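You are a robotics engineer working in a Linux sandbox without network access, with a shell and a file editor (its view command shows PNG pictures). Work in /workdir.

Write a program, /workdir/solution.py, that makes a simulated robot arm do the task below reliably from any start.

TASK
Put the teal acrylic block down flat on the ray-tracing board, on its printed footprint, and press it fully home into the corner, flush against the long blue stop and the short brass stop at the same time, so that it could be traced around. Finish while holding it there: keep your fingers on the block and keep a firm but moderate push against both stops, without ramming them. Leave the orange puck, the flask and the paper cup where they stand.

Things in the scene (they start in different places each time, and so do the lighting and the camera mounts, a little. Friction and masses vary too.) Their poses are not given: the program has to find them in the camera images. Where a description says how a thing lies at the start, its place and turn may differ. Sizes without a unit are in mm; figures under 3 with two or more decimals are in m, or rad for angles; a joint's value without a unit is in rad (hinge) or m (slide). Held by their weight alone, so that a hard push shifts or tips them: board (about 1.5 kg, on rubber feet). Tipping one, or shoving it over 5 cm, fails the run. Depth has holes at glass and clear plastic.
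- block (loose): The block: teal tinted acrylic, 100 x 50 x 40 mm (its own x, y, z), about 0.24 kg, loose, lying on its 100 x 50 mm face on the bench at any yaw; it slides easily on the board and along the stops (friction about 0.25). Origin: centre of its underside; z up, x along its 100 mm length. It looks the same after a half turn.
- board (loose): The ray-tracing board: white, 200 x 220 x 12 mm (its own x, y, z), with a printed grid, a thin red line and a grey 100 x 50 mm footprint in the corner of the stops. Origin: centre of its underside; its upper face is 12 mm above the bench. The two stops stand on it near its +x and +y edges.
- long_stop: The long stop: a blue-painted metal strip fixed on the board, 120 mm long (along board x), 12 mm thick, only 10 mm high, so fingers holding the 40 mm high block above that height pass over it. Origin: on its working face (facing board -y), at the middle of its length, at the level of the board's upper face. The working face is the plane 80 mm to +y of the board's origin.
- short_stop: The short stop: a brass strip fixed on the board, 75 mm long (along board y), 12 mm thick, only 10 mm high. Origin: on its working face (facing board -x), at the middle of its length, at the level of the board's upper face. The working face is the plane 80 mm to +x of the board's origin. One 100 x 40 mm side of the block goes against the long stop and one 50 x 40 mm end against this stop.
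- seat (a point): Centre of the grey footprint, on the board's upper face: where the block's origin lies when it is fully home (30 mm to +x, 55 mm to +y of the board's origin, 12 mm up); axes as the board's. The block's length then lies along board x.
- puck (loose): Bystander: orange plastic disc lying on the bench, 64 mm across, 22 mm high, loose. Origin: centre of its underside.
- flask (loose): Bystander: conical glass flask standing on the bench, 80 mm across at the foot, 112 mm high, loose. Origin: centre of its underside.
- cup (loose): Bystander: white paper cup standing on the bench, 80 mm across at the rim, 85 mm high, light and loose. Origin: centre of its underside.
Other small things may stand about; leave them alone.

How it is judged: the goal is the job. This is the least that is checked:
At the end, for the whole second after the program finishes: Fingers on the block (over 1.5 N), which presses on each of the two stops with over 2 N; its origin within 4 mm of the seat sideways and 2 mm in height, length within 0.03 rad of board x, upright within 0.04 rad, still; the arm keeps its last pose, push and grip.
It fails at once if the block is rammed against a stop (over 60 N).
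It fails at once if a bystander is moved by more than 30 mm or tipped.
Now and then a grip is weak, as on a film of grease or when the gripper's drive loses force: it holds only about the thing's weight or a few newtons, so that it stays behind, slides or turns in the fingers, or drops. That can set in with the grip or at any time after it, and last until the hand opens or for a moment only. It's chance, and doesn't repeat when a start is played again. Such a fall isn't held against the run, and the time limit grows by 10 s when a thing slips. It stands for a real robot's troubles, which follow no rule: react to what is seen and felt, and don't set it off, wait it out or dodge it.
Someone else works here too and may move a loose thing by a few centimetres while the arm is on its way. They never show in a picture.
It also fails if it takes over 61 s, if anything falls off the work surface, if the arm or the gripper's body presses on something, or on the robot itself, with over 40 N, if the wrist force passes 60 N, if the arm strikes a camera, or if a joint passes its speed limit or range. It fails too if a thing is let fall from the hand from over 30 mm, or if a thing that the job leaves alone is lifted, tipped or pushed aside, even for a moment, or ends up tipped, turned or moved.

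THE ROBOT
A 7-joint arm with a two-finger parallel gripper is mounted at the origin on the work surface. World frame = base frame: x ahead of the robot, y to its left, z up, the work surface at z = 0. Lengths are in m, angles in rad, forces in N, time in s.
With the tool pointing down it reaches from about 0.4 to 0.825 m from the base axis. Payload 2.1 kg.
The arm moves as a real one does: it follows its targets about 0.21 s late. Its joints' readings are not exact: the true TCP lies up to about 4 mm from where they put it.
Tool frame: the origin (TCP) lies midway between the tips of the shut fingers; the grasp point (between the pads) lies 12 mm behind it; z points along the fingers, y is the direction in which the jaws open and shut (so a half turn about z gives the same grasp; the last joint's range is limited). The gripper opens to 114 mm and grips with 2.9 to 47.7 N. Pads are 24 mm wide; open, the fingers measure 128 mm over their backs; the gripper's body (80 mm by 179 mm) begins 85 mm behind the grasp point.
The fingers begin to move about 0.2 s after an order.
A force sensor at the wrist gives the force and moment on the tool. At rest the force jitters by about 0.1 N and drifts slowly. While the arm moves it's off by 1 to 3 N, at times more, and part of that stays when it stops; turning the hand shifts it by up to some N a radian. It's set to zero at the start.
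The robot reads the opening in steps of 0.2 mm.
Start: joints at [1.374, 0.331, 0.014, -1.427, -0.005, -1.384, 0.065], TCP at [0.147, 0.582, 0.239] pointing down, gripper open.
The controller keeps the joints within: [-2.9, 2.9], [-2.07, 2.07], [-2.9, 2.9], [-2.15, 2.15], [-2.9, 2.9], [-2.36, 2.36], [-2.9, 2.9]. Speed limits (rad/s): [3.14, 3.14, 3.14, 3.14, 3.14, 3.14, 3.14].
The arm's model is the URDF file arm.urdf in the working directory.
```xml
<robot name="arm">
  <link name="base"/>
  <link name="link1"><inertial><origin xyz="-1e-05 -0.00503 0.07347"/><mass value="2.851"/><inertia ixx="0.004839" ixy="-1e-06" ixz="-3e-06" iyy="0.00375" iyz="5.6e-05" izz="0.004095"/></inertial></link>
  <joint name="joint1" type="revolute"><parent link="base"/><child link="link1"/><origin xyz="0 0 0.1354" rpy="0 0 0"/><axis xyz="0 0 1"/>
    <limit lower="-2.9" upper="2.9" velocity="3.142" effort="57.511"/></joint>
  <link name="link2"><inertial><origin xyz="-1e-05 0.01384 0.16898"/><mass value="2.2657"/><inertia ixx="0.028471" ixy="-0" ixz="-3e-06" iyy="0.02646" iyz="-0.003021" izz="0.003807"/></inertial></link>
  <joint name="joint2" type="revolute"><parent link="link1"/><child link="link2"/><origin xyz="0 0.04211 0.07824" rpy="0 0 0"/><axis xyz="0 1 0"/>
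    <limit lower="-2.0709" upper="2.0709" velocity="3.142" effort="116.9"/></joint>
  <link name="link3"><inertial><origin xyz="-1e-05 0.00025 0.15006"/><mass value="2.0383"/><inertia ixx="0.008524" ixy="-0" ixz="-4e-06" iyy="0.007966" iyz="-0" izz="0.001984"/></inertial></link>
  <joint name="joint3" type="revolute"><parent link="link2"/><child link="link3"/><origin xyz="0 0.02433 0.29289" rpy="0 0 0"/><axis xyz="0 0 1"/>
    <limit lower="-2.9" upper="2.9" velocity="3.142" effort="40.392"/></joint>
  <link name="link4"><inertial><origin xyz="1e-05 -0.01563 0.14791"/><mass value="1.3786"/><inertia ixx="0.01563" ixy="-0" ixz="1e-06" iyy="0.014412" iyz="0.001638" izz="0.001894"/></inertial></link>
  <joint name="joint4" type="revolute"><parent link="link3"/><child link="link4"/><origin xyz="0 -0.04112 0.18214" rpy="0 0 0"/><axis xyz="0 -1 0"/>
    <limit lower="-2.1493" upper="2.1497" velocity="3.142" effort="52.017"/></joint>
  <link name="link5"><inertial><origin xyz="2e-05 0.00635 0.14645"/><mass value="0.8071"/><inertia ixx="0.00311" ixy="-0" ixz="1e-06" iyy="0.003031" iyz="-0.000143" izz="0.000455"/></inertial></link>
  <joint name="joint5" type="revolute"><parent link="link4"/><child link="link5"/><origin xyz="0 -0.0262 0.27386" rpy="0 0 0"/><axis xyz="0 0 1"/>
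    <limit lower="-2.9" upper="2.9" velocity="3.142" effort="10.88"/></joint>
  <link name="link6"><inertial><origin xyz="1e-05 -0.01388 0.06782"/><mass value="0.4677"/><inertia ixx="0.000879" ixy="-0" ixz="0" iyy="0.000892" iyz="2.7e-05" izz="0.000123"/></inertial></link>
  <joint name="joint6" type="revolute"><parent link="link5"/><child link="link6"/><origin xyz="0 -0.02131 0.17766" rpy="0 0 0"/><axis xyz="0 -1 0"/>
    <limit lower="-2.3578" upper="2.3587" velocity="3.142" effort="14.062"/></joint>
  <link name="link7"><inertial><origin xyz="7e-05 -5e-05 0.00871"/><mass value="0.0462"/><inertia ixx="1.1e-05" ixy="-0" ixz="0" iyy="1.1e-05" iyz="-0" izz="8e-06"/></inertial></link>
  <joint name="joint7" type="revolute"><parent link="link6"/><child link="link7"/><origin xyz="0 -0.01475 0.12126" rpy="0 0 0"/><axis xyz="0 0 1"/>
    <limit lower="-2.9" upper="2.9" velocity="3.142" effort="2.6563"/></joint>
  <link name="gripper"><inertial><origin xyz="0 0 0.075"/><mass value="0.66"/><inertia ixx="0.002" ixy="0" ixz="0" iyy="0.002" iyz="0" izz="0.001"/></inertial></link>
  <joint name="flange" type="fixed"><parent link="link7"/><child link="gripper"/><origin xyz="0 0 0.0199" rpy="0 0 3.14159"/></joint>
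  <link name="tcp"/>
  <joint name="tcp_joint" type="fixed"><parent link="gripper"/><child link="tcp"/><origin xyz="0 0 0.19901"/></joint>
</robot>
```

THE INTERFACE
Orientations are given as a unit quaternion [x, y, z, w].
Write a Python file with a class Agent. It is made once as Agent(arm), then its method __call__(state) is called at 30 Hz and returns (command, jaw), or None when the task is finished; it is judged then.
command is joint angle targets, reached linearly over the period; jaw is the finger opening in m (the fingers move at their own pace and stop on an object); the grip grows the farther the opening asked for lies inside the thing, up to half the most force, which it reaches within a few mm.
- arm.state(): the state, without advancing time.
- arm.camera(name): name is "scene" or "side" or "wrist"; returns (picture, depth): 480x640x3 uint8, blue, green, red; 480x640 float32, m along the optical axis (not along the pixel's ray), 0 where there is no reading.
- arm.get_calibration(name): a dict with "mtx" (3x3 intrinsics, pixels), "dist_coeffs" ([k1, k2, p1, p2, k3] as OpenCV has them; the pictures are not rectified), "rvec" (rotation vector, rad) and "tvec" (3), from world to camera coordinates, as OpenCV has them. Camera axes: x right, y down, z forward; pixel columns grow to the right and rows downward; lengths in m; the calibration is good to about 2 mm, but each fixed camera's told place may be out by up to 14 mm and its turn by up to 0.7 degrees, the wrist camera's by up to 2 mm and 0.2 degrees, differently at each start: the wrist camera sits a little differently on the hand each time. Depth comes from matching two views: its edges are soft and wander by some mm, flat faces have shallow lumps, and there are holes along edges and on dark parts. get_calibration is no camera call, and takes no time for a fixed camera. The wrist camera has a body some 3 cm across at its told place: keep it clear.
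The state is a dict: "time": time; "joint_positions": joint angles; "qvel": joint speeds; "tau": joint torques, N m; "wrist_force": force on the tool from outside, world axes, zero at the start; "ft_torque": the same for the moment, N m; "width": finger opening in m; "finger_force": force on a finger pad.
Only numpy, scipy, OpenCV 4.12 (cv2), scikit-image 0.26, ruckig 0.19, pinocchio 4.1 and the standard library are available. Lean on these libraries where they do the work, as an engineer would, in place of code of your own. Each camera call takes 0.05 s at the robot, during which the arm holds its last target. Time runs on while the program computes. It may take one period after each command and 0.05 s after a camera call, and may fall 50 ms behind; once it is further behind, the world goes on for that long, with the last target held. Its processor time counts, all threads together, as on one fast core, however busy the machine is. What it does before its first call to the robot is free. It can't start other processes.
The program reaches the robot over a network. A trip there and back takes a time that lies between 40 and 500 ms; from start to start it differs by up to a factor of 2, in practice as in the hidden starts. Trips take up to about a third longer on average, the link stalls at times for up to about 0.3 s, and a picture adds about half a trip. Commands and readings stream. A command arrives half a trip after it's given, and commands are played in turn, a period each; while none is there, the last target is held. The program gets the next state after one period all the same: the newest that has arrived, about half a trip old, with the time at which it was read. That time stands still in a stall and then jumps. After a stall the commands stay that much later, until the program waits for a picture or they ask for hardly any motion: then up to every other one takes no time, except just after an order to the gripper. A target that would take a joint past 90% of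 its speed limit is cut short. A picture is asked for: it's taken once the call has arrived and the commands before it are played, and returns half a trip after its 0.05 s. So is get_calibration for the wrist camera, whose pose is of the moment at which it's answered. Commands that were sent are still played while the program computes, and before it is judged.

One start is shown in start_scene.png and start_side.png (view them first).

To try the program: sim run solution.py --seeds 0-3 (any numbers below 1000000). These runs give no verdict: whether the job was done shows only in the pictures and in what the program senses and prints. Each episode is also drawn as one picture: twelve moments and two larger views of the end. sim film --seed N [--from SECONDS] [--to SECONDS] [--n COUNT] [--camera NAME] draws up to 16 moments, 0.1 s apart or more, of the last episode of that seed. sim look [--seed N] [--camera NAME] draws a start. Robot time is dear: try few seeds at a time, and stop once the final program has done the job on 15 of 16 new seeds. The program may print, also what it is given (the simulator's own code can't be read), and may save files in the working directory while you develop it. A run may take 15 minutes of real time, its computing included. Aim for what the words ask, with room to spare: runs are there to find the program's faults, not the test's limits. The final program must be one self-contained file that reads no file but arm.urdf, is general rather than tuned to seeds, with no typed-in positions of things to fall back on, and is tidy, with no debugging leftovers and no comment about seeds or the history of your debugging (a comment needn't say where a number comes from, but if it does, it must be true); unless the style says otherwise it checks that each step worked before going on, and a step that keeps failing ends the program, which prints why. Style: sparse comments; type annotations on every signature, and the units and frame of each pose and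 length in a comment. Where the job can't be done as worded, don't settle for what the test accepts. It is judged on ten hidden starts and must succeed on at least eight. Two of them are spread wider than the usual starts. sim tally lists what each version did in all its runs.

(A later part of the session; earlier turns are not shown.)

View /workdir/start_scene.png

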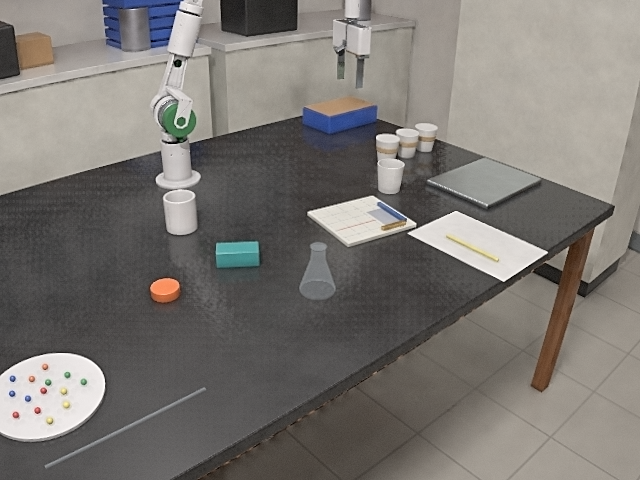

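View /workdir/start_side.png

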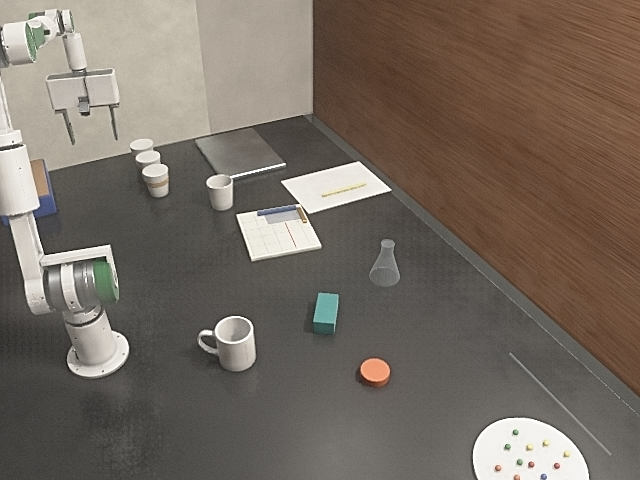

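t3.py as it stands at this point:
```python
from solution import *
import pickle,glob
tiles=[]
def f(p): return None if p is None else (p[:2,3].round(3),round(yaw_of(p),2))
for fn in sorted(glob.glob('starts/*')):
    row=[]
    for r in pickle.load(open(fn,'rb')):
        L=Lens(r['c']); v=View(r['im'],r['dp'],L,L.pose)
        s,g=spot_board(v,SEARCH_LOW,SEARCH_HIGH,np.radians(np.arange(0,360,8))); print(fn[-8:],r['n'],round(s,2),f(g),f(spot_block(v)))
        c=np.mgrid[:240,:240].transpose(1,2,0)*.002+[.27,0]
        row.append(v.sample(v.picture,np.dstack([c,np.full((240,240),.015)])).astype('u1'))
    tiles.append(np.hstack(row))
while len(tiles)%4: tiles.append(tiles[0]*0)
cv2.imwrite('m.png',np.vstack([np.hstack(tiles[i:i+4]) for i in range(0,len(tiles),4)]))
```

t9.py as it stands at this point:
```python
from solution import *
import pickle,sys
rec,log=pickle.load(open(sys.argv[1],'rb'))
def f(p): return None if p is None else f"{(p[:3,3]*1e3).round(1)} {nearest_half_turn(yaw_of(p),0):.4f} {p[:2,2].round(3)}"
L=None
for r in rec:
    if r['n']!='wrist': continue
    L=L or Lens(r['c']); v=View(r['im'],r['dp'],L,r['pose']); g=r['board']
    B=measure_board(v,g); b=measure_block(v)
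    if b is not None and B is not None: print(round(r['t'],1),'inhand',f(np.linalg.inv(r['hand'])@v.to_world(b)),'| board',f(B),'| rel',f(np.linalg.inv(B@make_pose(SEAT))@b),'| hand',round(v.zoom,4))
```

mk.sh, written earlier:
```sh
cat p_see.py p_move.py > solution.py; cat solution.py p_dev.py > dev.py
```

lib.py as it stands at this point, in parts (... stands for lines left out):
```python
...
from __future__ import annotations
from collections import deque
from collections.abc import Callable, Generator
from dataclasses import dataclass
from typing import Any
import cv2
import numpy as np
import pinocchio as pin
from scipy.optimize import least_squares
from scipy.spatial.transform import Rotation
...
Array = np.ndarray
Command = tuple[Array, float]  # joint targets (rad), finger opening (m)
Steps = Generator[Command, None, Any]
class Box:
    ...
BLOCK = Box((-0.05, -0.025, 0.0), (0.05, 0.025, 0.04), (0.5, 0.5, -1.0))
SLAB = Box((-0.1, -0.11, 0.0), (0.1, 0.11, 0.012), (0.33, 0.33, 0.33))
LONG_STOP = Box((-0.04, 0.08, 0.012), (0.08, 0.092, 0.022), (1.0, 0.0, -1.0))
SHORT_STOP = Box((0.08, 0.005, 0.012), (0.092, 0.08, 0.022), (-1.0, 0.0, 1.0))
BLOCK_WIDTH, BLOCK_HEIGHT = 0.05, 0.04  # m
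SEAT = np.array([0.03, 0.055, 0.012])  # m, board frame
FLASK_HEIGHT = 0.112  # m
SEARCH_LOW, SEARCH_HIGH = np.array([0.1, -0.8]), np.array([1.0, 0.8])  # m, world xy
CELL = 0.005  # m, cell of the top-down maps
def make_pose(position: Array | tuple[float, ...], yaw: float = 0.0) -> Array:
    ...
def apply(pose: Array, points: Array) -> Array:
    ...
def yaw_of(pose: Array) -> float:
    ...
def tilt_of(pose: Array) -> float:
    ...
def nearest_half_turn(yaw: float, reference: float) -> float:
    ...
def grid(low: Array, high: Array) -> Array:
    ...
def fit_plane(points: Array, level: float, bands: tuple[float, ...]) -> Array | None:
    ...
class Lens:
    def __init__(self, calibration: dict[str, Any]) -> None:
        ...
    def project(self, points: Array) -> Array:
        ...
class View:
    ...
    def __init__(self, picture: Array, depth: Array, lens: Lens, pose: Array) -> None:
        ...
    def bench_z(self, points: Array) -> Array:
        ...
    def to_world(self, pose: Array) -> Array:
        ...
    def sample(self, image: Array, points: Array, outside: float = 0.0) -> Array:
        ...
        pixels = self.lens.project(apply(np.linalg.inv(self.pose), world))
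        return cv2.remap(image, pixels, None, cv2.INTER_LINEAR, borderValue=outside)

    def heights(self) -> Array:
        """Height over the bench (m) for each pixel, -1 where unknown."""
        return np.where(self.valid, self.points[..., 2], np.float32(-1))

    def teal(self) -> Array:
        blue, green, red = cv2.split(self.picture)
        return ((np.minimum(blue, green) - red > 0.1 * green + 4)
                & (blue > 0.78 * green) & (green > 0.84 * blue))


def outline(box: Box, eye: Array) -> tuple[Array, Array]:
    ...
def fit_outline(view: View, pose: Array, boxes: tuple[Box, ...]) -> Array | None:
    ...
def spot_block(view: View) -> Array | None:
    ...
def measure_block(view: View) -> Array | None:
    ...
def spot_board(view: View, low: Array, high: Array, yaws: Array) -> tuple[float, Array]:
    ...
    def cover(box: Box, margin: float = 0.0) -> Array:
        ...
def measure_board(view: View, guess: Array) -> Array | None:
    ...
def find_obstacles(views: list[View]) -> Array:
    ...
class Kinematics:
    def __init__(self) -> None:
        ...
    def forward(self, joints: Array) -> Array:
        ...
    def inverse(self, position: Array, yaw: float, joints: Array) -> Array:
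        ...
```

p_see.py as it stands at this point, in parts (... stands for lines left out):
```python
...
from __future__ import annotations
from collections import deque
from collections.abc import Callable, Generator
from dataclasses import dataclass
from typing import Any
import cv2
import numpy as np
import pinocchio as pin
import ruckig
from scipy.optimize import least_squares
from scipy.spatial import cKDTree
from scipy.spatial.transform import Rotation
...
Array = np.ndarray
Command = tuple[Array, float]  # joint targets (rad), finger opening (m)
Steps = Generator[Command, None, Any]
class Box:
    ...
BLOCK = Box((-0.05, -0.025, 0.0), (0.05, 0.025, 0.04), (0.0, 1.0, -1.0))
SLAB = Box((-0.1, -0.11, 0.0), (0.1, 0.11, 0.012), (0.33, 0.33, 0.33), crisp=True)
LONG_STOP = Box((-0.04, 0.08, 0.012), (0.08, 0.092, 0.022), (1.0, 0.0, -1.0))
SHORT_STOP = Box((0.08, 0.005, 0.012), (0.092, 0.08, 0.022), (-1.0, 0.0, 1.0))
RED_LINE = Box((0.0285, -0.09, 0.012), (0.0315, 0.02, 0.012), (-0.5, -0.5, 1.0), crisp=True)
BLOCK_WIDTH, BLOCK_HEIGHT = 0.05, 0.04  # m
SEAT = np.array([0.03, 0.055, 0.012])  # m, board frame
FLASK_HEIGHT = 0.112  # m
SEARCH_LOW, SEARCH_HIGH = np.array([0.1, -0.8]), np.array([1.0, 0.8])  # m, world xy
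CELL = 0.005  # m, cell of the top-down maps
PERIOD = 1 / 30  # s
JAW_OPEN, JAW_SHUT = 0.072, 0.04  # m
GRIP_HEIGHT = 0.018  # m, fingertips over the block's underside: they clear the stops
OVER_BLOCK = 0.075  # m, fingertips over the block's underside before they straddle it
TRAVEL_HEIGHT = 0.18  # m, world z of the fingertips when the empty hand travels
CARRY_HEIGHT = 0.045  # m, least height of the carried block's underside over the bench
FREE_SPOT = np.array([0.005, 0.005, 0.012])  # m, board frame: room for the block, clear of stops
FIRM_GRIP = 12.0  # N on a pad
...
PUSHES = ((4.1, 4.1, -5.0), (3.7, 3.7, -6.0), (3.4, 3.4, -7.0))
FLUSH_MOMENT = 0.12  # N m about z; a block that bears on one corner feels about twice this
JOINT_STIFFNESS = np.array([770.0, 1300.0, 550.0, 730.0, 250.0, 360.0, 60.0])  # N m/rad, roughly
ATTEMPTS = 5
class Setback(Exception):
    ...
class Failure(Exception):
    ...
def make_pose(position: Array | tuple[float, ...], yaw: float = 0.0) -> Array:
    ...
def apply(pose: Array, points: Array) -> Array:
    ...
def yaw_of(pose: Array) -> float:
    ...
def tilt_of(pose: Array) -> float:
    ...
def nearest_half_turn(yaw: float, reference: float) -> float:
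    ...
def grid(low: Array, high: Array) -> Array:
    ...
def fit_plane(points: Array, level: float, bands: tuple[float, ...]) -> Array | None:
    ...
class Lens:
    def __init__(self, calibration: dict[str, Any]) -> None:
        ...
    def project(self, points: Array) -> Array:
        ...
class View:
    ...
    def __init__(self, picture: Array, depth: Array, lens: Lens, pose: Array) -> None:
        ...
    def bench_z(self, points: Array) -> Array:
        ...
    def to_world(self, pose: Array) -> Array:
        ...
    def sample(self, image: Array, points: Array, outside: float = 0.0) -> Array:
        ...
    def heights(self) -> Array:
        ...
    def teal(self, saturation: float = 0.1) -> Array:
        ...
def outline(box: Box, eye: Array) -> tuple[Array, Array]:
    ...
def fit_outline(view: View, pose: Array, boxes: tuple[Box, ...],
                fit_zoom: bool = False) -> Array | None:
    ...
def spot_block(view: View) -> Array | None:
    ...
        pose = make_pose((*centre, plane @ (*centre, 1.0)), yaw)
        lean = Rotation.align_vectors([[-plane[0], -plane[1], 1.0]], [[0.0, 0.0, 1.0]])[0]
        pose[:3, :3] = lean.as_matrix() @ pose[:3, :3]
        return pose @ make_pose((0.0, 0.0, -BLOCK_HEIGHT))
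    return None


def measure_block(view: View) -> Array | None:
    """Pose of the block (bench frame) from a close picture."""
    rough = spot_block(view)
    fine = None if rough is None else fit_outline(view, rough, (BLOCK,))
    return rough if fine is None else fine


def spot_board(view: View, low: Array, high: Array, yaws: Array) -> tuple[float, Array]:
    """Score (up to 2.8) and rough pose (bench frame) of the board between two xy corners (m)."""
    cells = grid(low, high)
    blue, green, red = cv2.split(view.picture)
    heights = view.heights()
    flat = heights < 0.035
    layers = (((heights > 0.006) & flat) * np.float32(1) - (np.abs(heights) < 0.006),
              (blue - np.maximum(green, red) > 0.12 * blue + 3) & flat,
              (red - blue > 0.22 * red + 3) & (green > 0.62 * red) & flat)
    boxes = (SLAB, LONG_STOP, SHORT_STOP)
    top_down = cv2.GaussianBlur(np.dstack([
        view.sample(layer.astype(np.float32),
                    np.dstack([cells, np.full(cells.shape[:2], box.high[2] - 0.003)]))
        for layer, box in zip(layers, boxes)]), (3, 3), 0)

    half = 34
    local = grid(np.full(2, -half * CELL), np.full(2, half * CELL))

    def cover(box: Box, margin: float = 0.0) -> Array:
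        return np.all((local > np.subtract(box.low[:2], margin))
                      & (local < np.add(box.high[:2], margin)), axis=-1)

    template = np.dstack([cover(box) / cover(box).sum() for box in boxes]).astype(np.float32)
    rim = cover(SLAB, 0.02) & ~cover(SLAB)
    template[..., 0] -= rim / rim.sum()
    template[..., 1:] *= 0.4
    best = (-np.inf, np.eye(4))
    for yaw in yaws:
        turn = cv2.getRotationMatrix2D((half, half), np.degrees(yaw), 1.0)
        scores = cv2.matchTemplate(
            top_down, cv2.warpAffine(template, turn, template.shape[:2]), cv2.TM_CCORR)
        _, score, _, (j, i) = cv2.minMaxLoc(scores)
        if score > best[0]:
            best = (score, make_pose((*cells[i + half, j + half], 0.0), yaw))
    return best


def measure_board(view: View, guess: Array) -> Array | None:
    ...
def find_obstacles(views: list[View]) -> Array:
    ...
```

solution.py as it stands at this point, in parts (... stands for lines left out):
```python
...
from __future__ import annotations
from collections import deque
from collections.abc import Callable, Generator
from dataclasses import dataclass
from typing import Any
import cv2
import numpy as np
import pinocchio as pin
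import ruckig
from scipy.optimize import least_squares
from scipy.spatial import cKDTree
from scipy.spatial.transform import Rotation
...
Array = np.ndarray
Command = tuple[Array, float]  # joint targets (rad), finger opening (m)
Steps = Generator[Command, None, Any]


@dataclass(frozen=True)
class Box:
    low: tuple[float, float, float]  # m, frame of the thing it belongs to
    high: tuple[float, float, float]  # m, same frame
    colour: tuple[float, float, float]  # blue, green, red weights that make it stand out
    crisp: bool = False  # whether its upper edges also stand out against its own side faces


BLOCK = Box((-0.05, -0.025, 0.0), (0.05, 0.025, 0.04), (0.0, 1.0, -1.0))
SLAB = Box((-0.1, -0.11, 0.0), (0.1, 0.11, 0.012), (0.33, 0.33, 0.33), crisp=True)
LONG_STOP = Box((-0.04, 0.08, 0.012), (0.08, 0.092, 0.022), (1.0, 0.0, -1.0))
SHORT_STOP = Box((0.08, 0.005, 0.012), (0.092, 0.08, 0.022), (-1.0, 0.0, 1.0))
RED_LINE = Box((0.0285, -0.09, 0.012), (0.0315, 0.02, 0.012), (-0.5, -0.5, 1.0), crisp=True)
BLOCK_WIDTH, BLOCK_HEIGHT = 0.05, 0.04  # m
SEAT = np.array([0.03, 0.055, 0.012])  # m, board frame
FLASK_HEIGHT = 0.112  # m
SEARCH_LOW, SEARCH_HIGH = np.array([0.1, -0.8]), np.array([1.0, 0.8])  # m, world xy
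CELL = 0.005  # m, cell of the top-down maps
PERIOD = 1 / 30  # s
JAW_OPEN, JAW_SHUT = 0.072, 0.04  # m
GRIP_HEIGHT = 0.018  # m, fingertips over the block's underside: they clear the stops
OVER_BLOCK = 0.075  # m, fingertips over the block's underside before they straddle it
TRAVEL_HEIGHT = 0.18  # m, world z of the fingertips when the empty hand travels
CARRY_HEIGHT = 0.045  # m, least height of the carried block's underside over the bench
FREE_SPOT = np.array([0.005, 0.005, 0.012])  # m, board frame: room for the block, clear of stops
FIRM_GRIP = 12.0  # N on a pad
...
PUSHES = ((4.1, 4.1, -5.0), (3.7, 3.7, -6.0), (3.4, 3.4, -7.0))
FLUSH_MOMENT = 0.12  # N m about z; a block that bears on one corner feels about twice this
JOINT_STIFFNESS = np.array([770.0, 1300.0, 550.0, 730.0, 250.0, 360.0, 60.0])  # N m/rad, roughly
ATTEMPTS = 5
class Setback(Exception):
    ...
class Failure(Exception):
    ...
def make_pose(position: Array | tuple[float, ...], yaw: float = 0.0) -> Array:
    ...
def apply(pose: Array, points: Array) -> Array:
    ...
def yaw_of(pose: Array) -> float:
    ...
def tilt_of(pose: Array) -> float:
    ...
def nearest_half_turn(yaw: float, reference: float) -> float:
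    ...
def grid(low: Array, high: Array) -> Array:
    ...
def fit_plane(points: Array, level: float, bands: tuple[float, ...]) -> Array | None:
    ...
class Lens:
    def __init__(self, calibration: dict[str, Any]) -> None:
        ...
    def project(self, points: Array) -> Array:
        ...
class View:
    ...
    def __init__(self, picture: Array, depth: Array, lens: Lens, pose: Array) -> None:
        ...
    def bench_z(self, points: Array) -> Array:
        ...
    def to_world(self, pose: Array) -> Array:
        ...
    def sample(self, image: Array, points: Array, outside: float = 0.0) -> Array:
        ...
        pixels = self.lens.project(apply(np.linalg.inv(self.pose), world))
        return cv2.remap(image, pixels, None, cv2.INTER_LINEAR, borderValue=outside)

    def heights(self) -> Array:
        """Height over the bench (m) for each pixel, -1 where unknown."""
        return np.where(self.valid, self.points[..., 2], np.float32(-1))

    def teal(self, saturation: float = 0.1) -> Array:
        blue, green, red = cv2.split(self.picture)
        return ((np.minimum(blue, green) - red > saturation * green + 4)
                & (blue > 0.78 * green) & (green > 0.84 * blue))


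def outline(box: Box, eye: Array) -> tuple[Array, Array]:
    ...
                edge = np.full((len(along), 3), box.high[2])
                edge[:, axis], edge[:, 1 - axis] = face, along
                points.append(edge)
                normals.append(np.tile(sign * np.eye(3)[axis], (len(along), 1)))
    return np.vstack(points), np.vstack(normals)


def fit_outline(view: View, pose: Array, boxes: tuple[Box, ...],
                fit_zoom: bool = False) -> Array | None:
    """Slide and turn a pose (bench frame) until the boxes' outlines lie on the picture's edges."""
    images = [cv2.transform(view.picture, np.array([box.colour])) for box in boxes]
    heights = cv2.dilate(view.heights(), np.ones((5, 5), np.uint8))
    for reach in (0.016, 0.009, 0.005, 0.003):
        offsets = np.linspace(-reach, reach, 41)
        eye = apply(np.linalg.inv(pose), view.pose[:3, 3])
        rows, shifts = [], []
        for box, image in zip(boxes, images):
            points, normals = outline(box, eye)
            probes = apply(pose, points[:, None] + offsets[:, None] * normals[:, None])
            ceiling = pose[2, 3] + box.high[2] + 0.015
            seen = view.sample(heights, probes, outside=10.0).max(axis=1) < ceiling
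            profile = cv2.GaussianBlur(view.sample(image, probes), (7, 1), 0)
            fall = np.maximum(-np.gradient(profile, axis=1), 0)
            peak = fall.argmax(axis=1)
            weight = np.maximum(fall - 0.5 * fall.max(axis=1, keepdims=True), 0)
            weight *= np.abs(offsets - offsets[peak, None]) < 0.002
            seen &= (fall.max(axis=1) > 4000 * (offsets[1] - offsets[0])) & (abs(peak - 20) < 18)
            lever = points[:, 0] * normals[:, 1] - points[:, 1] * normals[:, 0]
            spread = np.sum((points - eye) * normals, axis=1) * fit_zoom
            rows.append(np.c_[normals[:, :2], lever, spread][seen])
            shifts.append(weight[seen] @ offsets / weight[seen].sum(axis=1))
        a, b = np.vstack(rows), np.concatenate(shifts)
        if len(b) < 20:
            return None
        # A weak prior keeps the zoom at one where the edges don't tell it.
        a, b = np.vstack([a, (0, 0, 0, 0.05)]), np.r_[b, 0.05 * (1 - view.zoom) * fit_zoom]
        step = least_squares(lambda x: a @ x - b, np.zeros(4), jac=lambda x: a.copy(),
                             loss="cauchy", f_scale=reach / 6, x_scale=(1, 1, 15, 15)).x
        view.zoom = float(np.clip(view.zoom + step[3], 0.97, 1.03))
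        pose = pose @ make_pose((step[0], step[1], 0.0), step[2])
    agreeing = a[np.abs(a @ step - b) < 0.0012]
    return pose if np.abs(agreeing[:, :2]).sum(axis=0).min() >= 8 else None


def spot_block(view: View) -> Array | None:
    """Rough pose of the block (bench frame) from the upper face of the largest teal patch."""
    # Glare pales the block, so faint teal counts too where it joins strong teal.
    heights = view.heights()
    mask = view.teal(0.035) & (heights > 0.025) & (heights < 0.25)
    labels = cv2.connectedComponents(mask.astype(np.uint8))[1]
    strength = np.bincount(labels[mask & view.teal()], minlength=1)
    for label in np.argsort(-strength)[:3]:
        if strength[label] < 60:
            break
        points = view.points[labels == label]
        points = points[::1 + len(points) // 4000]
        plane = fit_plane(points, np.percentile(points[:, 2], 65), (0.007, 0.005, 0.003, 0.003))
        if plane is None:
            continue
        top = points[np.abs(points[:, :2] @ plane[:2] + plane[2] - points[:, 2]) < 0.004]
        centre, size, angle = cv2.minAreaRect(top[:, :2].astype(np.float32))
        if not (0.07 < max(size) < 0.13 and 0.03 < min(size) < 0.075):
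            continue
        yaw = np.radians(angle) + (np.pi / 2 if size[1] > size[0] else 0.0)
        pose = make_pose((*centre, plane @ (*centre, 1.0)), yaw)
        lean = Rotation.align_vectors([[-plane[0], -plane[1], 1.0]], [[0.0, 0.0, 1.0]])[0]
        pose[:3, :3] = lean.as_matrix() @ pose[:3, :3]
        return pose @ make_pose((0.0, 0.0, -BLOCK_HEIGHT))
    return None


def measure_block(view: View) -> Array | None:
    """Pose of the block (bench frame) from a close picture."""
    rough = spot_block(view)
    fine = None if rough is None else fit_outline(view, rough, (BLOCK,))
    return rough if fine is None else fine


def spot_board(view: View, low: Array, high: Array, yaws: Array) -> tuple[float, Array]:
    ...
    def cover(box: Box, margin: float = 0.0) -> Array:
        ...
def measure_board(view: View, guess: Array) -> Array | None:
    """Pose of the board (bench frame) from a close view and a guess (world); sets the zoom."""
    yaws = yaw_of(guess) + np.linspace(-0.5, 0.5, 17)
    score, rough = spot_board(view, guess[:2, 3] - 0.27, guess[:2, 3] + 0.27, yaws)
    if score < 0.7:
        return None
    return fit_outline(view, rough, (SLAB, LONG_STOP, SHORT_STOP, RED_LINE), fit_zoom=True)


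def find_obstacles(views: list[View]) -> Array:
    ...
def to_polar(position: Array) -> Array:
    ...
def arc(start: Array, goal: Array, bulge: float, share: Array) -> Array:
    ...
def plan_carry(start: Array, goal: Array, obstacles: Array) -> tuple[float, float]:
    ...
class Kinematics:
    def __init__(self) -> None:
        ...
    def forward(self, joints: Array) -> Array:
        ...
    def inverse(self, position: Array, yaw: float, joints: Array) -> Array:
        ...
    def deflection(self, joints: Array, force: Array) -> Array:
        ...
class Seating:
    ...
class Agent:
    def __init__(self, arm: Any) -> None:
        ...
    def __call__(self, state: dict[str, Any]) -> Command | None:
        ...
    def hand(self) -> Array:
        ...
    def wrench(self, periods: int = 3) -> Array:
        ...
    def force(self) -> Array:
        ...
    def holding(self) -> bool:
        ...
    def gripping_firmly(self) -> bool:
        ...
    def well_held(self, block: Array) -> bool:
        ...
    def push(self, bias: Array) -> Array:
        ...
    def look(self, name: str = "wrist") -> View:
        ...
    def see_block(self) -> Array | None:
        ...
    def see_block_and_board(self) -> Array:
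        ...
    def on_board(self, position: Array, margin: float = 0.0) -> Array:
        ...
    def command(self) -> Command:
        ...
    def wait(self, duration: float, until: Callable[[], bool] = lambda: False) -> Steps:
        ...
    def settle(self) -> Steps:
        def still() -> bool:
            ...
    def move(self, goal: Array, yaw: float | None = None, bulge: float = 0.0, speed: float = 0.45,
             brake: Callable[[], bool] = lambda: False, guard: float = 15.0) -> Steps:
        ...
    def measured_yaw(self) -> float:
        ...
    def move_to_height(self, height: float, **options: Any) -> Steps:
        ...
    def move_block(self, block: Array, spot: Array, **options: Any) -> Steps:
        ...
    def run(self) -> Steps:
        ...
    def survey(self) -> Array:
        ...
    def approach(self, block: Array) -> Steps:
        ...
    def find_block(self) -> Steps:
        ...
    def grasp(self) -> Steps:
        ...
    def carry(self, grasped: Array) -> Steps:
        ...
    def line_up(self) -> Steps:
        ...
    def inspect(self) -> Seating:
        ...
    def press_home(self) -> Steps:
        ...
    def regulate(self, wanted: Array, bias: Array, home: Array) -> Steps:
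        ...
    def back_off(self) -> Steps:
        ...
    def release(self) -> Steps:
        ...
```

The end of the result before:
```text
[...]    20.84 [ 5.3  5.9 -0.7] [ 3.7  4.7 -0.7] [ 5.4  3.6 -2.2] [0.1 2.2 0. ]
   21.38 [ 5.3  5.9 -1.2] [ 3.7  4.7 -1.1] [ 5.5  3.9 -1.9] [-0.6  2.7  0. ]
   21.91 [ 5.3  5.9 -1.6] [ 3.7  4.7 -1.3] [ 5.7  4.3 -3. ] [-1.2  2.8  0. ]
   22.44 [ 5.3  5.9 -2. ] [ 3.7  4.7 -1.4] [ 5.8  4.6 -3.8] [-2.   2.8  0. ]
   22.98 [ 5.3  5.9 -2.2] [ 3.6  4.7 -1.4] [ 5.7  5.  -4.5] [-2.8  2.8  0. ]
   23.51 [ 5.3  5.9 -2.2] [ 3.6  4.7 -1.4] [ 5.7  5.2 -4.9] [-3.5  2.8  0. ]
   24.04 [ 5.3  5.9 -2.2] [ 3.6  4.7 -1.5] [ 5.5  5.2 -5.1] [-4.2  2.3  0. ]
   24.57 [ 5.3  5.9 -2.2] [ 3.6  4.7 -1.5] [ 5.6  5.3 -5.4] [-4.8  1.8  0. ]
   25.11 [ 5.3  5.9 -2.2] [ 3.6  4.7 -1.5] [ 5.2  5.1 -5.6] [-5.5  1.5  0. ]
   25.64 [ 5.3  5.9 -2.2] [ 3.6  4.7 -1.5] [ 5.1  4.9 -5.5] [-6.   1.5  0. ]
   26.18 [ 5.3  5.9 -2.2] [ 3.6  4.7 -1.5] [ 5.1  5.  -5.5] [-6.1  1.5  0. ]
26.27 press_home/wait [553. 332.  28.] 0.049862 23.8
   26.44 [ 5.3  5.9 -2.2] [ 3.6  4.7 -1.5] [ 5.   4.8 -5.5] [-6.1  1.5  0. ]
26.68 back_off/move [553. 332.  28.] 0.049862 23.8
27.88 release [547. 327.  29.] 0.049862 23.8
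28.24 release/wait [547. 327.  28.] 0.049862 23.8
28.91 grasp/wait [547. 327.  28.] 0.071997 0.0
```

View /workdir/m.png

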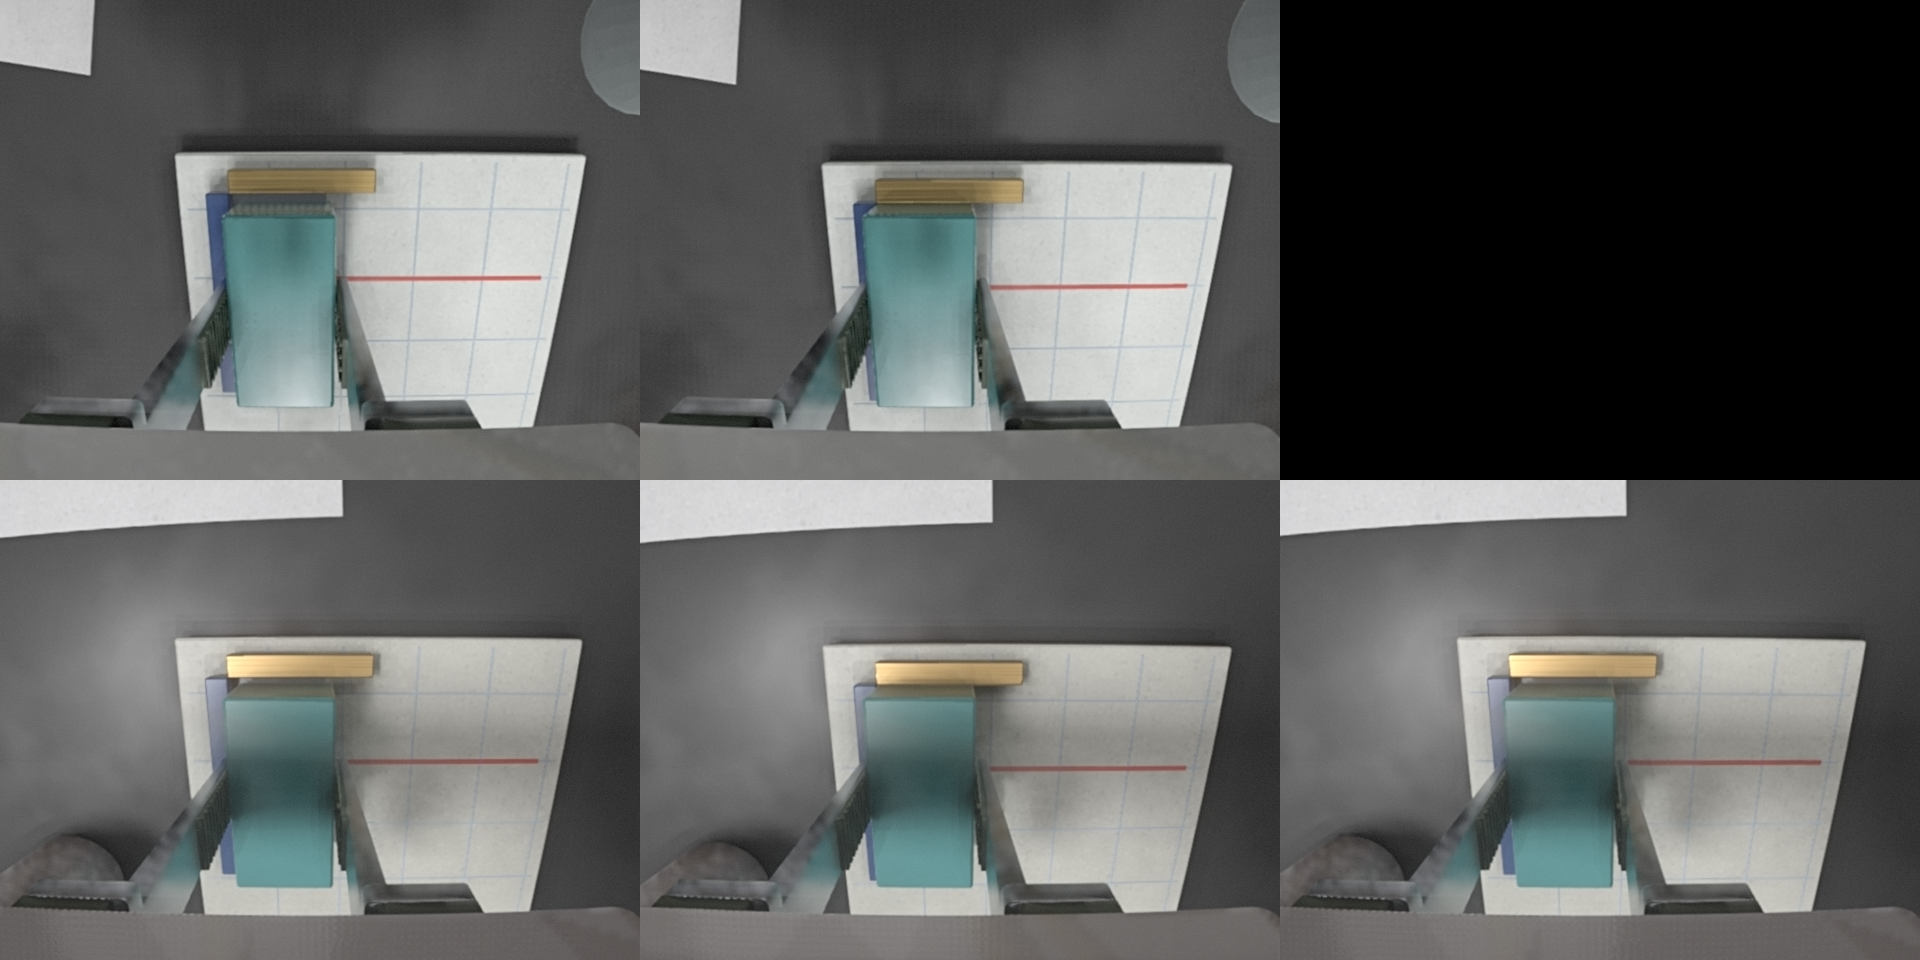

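```bash
cd /workdir; cat > ev.py <<'E'
import sys,importlib,pickle,glob,numpy as np,time
S=importlib.import_module(sys.argv[1]); globals().update({k:v for k,v in vars(S).items() if k[0]!='_'})
L=None; allr=[]; tt=[]
for fn in sorted(glob.glob('data/run_*')):
    rec,log=pickle.load(open(fn,'rb')); ts=np.array([l['time'] for l in log]); groups=[[]]
    for r in rec:
        if r['n']!='wrist': continue
        L=L or Lens(r['c']); v=View(r['im'],r['dp'],L,r['pose']); t=time.time(); b=measure_block(v); tt.append(time.time()-t); ro=spot_block(v)
        w=log[min(len(log)-1,np.searchsorted(ts,r['t']))]['width']
        if b is None: print(fn,round(r['t'],1),'none',w); continue
        if abs(w-.05)<.003:
            g=lambda b:(lambda T:np.r_[T[:3,3]*1e3,nearest_half_turn(yaw_of(T),0)*1e3,tilt_of(b)*1e3])(np.linalg.inv(r['hand'])@v.to_world(b))
            groups[-1].append(np.r_[g(b),g(ro),np.allclose(b,ro)])
        elif groups[-1]: groups.append([])
    for g in groups:
        if len(g)>2:
            g=np.array(g); d=g-np.median(g,0); allr.append(d)
            if np.abs(d[:,:3]).max()>.6 or g[:,-1].any(): print(fn,np.abs(d[:,:4]).max(0).round(1),g[:,-1].sum())
d=np.vstack(allr); print(len(d),'rms',np.sqrt((d**2).mean(0)).round(2),'max',np.abs(d).max(0).round(1),np.mean(tt))
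E
cp solution.py old.py; python3 ev.py old
python3 - <<'E'
s=open('p_see.py').read()
def rep(a,b):
    global s
    assert a in s,a
    s=s.replace(a,b)
old=s[s.index("def spot_block("):s.index("def measure_block(")]
rep(old,'''def top_face(view: View, seed: Array) -> tuple[Array, Array] | None:
    """Plane and points (m, bench frame) of the upper face that a mask's pixels partly cover."""
    points = view.points[seed]
    points = points[::1 + len(points) // 3000]
    plane = fit_plane(points, np.percentile(points[:, 2], 65), (0.007, 0.005, 0.003, 0.003))
    if plane is None:
        return None
    # Glare bleaches the colour, so the face is grown by depth; the opening cuts the fingers off.
    distance = float(np.median(view.depth[seed]))
    gap = view.points @ np.float32([plane[0], plane[1], -1]) + np.float32(plane[2])
    face = ((np.abs(gap) < 0.002 + 0.002 * distance) & view.valid).astype(np.uint8)
    face = cv2.morphologyEx(face, cv2.MORPH_CLOSE, np.ones((3, 3), np.uint8))
    size = 1 + 2 * max(1, round(0.004 * view.lens.matrix[0, 0] / distance))
    face = cv2.morphologyEx(face, cv2.MORPH_OPEN, np.ones((size, size), np.uint8))
    labels = cv2.connectedComponents(face)[1]
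    votes = np.bincount(labels[seed & (face > 0)], minlength=1)
    face = (labels == votes.argmax()) & view.valid & (np.abs(gap) < 0.005)
    return (plane, view.points[face]) if votes.max() > 20 else None


def spot_block(view: View) -> Array | None:
    """Rough pose of the block (bench frame) from the upper face of a raised teal patch."""
    heights = view.heights()
    mask = view.teal() & (heights > 0.025) & (heights < 0.25)
    labels = cv2.connectedComponents(mask.astype(np.uint8))[1]
    areas = np.bincount(labels[mask], minlength=1)
    for label in np.argsort(-areas)[:3]:
        found = top_face(view, labels == label) if areas[label] > 60 else None
        if found is None:
            continue
        plane, top = found
        centre, size, angle = cv2.minAreaRect(top[:, :2].astype(np.float32))
        if not (0.07 < max(size) < 0.13 and 0.03 < min(size) < 0.075):
            continue
        yaw = np.radians(angle) + (np.pi / 2 if size[1] > size[0] else 0.0)
        pose = make_pose((*centre, plane @ (*centre, 1.0)), yaw)
        lean = Rotation.align_vectors([[-plane[0], -plane[1], 1.0]], [[0.0, 0.0, 1.0]])[0]
        pose[:3, :3] = lean.as_matrix() @ pose[:3, :3]
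        return pose @ make_pose((0.0, 0.0, -BLOCK_HEIGHT))
    return None


''')
rep("def teal(self, saturation: float = 0.1)","def teal(self)"); rep("saturation * green + 4","0.1 * green + 4")
rep("    colour: tuple[float, float, float]  # blue, green, red weights that make it stand out\n","    colour: tuple[float, float, float] | None  # blue, green, red weights that make it stand out\n")
rep("(0.0, 1.0, -1.0))","None)")
rep('''def fit_outline(view: View, pose: Array, boxes: tuple[Box, ...],
                fit_zoom: bool = False) -> Array | None:
    """Slide and turn a pose (bench frame) until the boxes' outlines lie on the picture's edges."""
    images = [cv2.transform(view.picture, np.array([box.colour])) for box in boxes]
''','''def edge_strength(view: View, probes: Array, box: Box) -> Array:
    """Contrast per step along rows of points (m, bench frame) that lead out of a box."""
    profiles = cv2.GaussianBlur(view.sample(view.picture, probes), (7, 1), 0)
    change = np.gradient(profiles, axis=1)
    if box.colour is None:
        return np.linalg.norm(change, axis=2) / np.sqrt(3)
    return np.maximum(-change @ box.colour, 0)


def fit_outline(view: View, pose: Array, boxes: tuple[Box, ...], reaches: tuple[float, ...],
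                fit_zoom: bool = False) -> Array | None:
    """Slide and turn a pose (bench frame) until the boxes' outlines lie on the picture's edges.

    Each round looks for edges within one of the reaches (m) of the outlines.
    """
''')
rep("for reach in (0.016, 0.009, 0.005, 0.003):","for reach in reaches:")
rep("for box, image in zip(boxes, images):","for box in boxes:")
rep('''            profile = cv2.GaussianBlur(view.sample(image, probes), (7, 1), 0)
            fall = np.maximum(-np.gradient(profile, axis=1), 0)
''','''            fall = edge_strength(view, probes, box)
''')
s=s.replace("fall","edge")
rep("fit_outline(view, rough, (BLOCK,))","fit_outline(view, rough, (BLOCK,), (0.005, 0.003, 0.002))")
rep("(SLAB, LONG_STOP, SHORT_STOP, RED_LINE), fit_zoom=True)","(SLAB, LONG_STOP, SHORT_STOP, RED_LINE),\n                       (0.016, 0.009, 0.005, 0.003), fit_zoom=True)")
open('p_see.py','w').write(s)
E
sh mk.sh; python3 ev.py solution;  python3 t3.py | sed 's/array//g' | awk '{print $2,$(NF-3),$(NF-2),$(NF-1),$NF}' | tr '\n' ';'
```

```text
data/run_016.pkl [1.  0.1 0.  1.3] 0.0
data/run_027.pkl [0.4 0.3 2.7 3. ] 0.0
data/run_030.pkl [ 1.8  2.5  0.2 13.8] 4.0
154 rms [ 0.24  0.27  0.22  3.11  2.19  0.5   1.29  0.22 26.17  2.19  0.11] max [  1.8   2.5   2.7  13.8   7.5   4.3   7.    2.7 144.8   7.5   1. ] 0.048851250715858434
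data/run_003.pkl [ 0.6  1.2  0.2 27.8] 0.0
data/run_004.pkl [0.9 1.5 0.1 9.3] 0.0
data/run_005.pkl [ 0.9  1.5  0.1 11.9] 0.0
data/run_006.pkl [0.6 0.1 0.  6.7] 0.0
data/run_007.pkl [ 3.5  1.5  0.1 21.3] 0.0
data/run_007.pkl [ 0.   1.6  0.  26.4] 0.0
data/run_008.pkl [ 0.9  0.5  0.1 19.6] 0.0
data/run_008.pkl [ 0.1  0.7  0.2 10.1] 0.0
data/run_009.pkl [ 0.5  1.5  0.  28. ] 0.0
data/run_010.pkl [ 3.6  1.3  0.1 19.1] 0.0
data/run_011.pkl [0.4 2.8 0.1 6.1] 0.0
data/run_012.pkl [ 0.7  0.8  0.1 15. ] 0.0
data/run_013.pkl [ 3.6  1.6  0.1 18.3] 0.0
data/run_014.pkl [0.6 2.7 0.  8.9] 0.0
data/run_015.pkl [ 1.   0.6  0.  17.2] 0.0
data/run_016.pkl [ 1.   1.5  0.  20.6] 0.0
data/run_017.pkl [ 0.9  0.5  0.1 15.7] 0.0
data/run_018.pkl [0.9 0.6 0.1 9. ] 0.0
data/run_019.pkl [ 1.   0.5  0.1 15.6] 0.0
data/run_020.pkl [ 0.4  1.5  0.1 26.3] 0.0
data/run_021.pkl [ 0.6  1.9  0.  24. ] 0.0
data/run_022.pkl [ 0.7  1.6  0.  35.6] 0.0
data/run_023.pkl [ 0.4  2.   0.  22.2] 0.0
data/run_024.pkl [ 0.5  1.8  0.  27.4] 0.0
data/run_025.pkl [ 1.8  1.1  0.  14.7] 0.0
data/run_026.pkl [0.6 3.  0.1 5.2] 0.0
data/run_027.pkl [ 0.1  2.2  2.7 43.4] 0.0
data/run_028.pkl [ 0.2  0.7  0.  22.3] 0.0
data/run_029.pkl [ 0.5  1.   0.1 19.9] 0.0
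data/run_030.pkl [0.6 2.5 0.1 9.7] 0.0
154 rms [ 0.63  0.8   0.22 11.51  2.24  0.3   0.17  0.22  8.89  2.24  0.  ] max [ 3.6  3.   2.7 43.4  7.7  1.8  0.6  2.7 32.2  7.7  0. ] 0.04482877121538921
scene (([ 0.541, -0.181]), 1.04);side (([ 0.547, -0.174]), 1.09);scene 0.469, -0.3 ]), 1.62);side (([ 0.457, -0.293]), 1.56);scene (([ 0.447, -0.233]), 1.48);side (([ 0.441, -0.238]), 1.3);scene 0.601, -0.18 ]), 1.34);side 0.575, -0.16 ]), 1.53);scene (([ 0.546, -0.296]), 2.08);side 0.545, -0.29 ]), 1.86);scene (([ 0.588, -0.197]), 1.57);side (([ 0.588, -0.189]), 1.71);scene (([ 0.577, -0.066]), 0.8);side (([ 0.576, -0.054]), 0.85);scene 0.48 , -0.158]), 0.7);side (([ 0.492, -0.141]), 0.62);scene (([ 0.491, -0.138]), 2.07);side (([ 0.471, -0.156]), 2.06);scene (([ 0.596, -0.148]), 0.12);side (([ 0.589, -0.152]), 0.04);scene (([ 0.582, -0.276]), 3.06);side (([ 0.595, -0.278]), 3.06);scene 0.42 , -0.189]), 2.75);side (([ 0.413, -0.184]), 2.68);scene (([ 0.534, -0.186]), 1.91);side (([ 0.533, -0.185]), 2.06);scene (([ 0.554, -0.319]), 0.76);side 0.572, -0.32 ]), 0.95);
```

```bash
cd /workdir; cp p_see.py p_see.bak; python3 - <<'E'
s=open('p_see.py').read()
def rep(a,b):
    global s
    assert a in s,a
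    s=s.replace(a,b)
rep(s[s.index("def measure_block("):s.index("def spot_board(")],"")
rep("def spot_block(view","def measure_block(view")
rep('"""Rough pose of the block (bench','"""Pose of the block (bench')
rep("        pose = make_pose((*centre, plane @ (*centre, 1.0)), yaw)\n","        eye = view.pose[:2, 3]\n        pose = make_pose((*(eye + (centre - eye) / view.zoom), plane @ (*centre, 1.0)), yaw)\n")
open('p_see.py','w').write(s)
E
sed -i 's/spot_block/measure_block/g' p_move.py t3.py ev.py; sh mk.sh;  for f in data/run_00[5-9].pkl data/run_0[123]*; do python3 t9.py $f | tail -1 | cut -d'|' -f1,3; done; python3 ev.py solution
```

```text
22.9 inhand [ -2.    0.6 -17.7] 0.0054 [ 0.002 -0.007] | rel [-0.9  0.8  0.4] 0.0093 [ 0.004 -0.003] 
23.4 inhand [ -0.7   0.4 -17.3] -0.0083 [ 0.003 -0.007] | rel [-0.5  0.9  0.9] -0.0125 [0.007 0.   ] 
33.1 inhand [ -0.8  -0.2 -18.6] -0.0106 [-0.001  0.001] | rel [0.3 0.6 0.6] -0.0167 [0.002 0.005] 
45.6 inhand [ -2.9   0.5 -19.1] 0.0035 [-0.004 -0.003] | rel [-1.   0.4  0.2] -0.0122 [0.    0.002] 
25.4 inhand [ -1.3  -0.5 -17.9] 0.0030 [ 0.    -0.002] | rel [0.  0.6 0.5] 0.0031 [0.006 0.002] 
25.9 inhand [ -0.7  -0.6 -17.5] -0.0015 [-0.     0.004] | rel [0.  0.6 0.5] 0.0008 [-0.     0.005] 
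26.6 inhand [ -0.3   1.1 -17.5] 0.0246 [0.002 0.004] | rel [-0.2  1.3  0.5] 0.0268 [0.003 0.006] 
30.2 inhand [ -1.8   1.2 -17.7] -0.0075 [0.003 0.003] | rel [-0.7  1.   0.5] -0.0066 [0.    0.007] 
25.4 inhand [ -0.5  -0.5 -17.5] -0.0107 [-0.004  0.002] | rel [0.2 0.6 0.5] -0.0085 [0.    0.005] 
25.4 inhand [ -0.2   0.8 -17.5] 0.0181 [0.    0.002] | rel [-0.3  0.9  0.6] 0.0212 [0.004 0.006] 
28.1 inhand [ -0.9   1.1 -17.7] 0.0106 [-0.002  0.002] | rel [-0.   1.   0.5] 0.0124 [0.001 0.005] 
45.8 inhand [ -3.4  -0.3 -18.9] -0.0053 [ 0.011 -0.002] | rel [-0.5  0.9  0.7] -0.0061 [0.012 0.002] 
26.7 inhand [ -0.5   1.1 -19.8] -0.0213 [-0.002 -0.003] | rel [-0.1  1.   0.5] -0.0162 [ 0.001 -0.001] 
27.0 inhand [ -1.    0.  -17.9] -0.0001 [ 0.002 -0.006] | rel [-0.4  1.2  0.5] 0.0016 [ 0.005 -0.002] 
27.0 inhand [ -1.3   1.7 -17.9] 0.0108 [-0.001  0.002] | rel [0.  0.9 0.2] 0.0133 [0.003 0.004] 
32.1 inhand [ -1.7   0.  -17.8] -0.0021 [ 0.    -0.001] | rel [0.1 1.2 0.3] -0.0019 [0.003 0.003] 
30.0 inhand [ -2.4  -0.4 -18. ] -0.0081 [0.    0.003] | rel [-0.7  0.5  0. ] -0.0048 [0.001 0.006] 
29.9 inhand [ -2.8  -1.1 -18. ] -0.0050 [-0.002  0.005] | rel [-0.4  0.6  0.1] -0.0013 [0.002 0.006] 
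30.8 inhand [ -2.    0.4 -18. ] -0.0138 [-0.002  0.003] | rel [-0.3  0.9  0. ] -0.0101 [0.001 0.005] 
30.6 inhand [ -1.7   2.5 -18. ] -0.0058 [ 0.007 -0.005] | rel [-0.5  1.2  0.6] -0.0044 [0.007 0.001] 
38.1 inhand [ -0.8   1.1 -17.7] -0.0068 [ 0.005 -0.001] | rel [-0.   1.5  0.5] -0.0031 [0.007 0.005] 
37.8 inhand [ -1.7   0.5 -17.9] -0.0039 [0.    0.001] | rel [-0.5  0.7  0.4] -0.0000 [0.005 0.006] 
40.8 inhand [ -1.8   0.1 -20.8] -0.0001 [ 0.001 -0.002] | rel [-0.2  1.   0.1] 0.0036 [0.005 0.002] 
25.3 inhand [ -0.9   2.  -17.9] -0.0060 [0.004 0.007] | rel [-0.3 -0.1  0.3] -0.0073 [ 0.    -0.004] 
28.3 inhand [  0.3  -0.3 -17.6] 0.0280 [0.001 0.   ] | rel [0.2 0.5 0.5] 0.0282 [0.005 0.003] 
29.0 inhand [ -1.5  -0.4 -18.8] -0.0071 [0.003 0.003] | rel [-3.6 -3.3  0.2] -0.0032 [0.001 0.002] 
data/run_003.pkl [ 0.4  0.3  0.2 32.2] 7.0
data/run_004.pkl [0.5 0.5 0.1 6.6] 5.0
data/run_005.pkl [ 0.8  0.2  0.1 23. ] 5.0
data/run_006.pkl [0.4 0.4 0.  4.6] 5.0
data/run_007.pkl [ 0.6  0.2  0.1 16.6] 6.0
data/run_007.pkl [0.1 0.2 0.  5. ] 3.0
data/run_008.pkl [ 0.4  0.2  0.  11. ] 6.0
data/run_008.pkl [0.6 0.1 0.2 7.9] 3.0
data/run_009.pkl [ 0.5  0.3  0.  19.5] 5.0
data/run_010.pkl [ 0.3  0.3  0.1 14.2] 5.0
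data/run_011.pkl [ 0.2  0.4  0.1 16.5] 5.0
data/run_012.pkl [ 0.6  0.5  0.1 16.1] 5.0
data/run_013.pkl [0.2 0.2 0.  8.1] 5.0
data/run_014.pkl [0.2 0.5 0.1 8. ] 5.0
data/run_015.pkl [ 0.2  0.2  0.  28.4] 5.0
data/run_016.pkl [ 0.9  0.5  0.  22.8] 5.0
data/run_016.pkl [ 1.8  0.2  0.1 16.3] 3.0
data/run_017.pkl [ 0.4  0.2  0.1 18.2] 5.0
data/run_018.pkl [ 0.3  0.3  0.1 15.7] 5.0
data/run_019.pkl [0.6 0.2 0.1 7.8] 5.0
data/run_020.pkl [ 0.4  0.3  0.1 11.5] 5.0
data/run_021.pkl [0.7 0.3 0.  9.9] 5.0
data/run_022.pkl [0.5 0.1 0.  9.6] 5.0
data/run_023.pkl [ 0.7  0.4  0.  16.7] 5.0
data/run_024.pkl [ 0.5  0.3  0.  16.9] 5.0
data/run_025.pkl [0.2 0.2 0.  7.8] 5.0
data/run_026.pkl [ 0.4  0.2  0.  17.7] 5.0
data/run_027.pkl [0.4 0.1 2.7 9.4] 5.0
data/run_028.pkl [ 0.3  0.6  0.  16. ] 5.0
data/run_029.pkl [ 0.4  0.2  0.1 26.2] 5.0
data/run_030.pkl [ 0.4  0.2  0.1 12. ] 6.0
154 rms [0.3  0.17 0.22 8.89 2.24 0.3  0.17 0.22 8.89 2.24 0.  ] max [ 1.8  0.6  2.7 32.2  7.7  1.8  0.6  2.7 32.2  7.7  0. ] 0.02567753915893101
```

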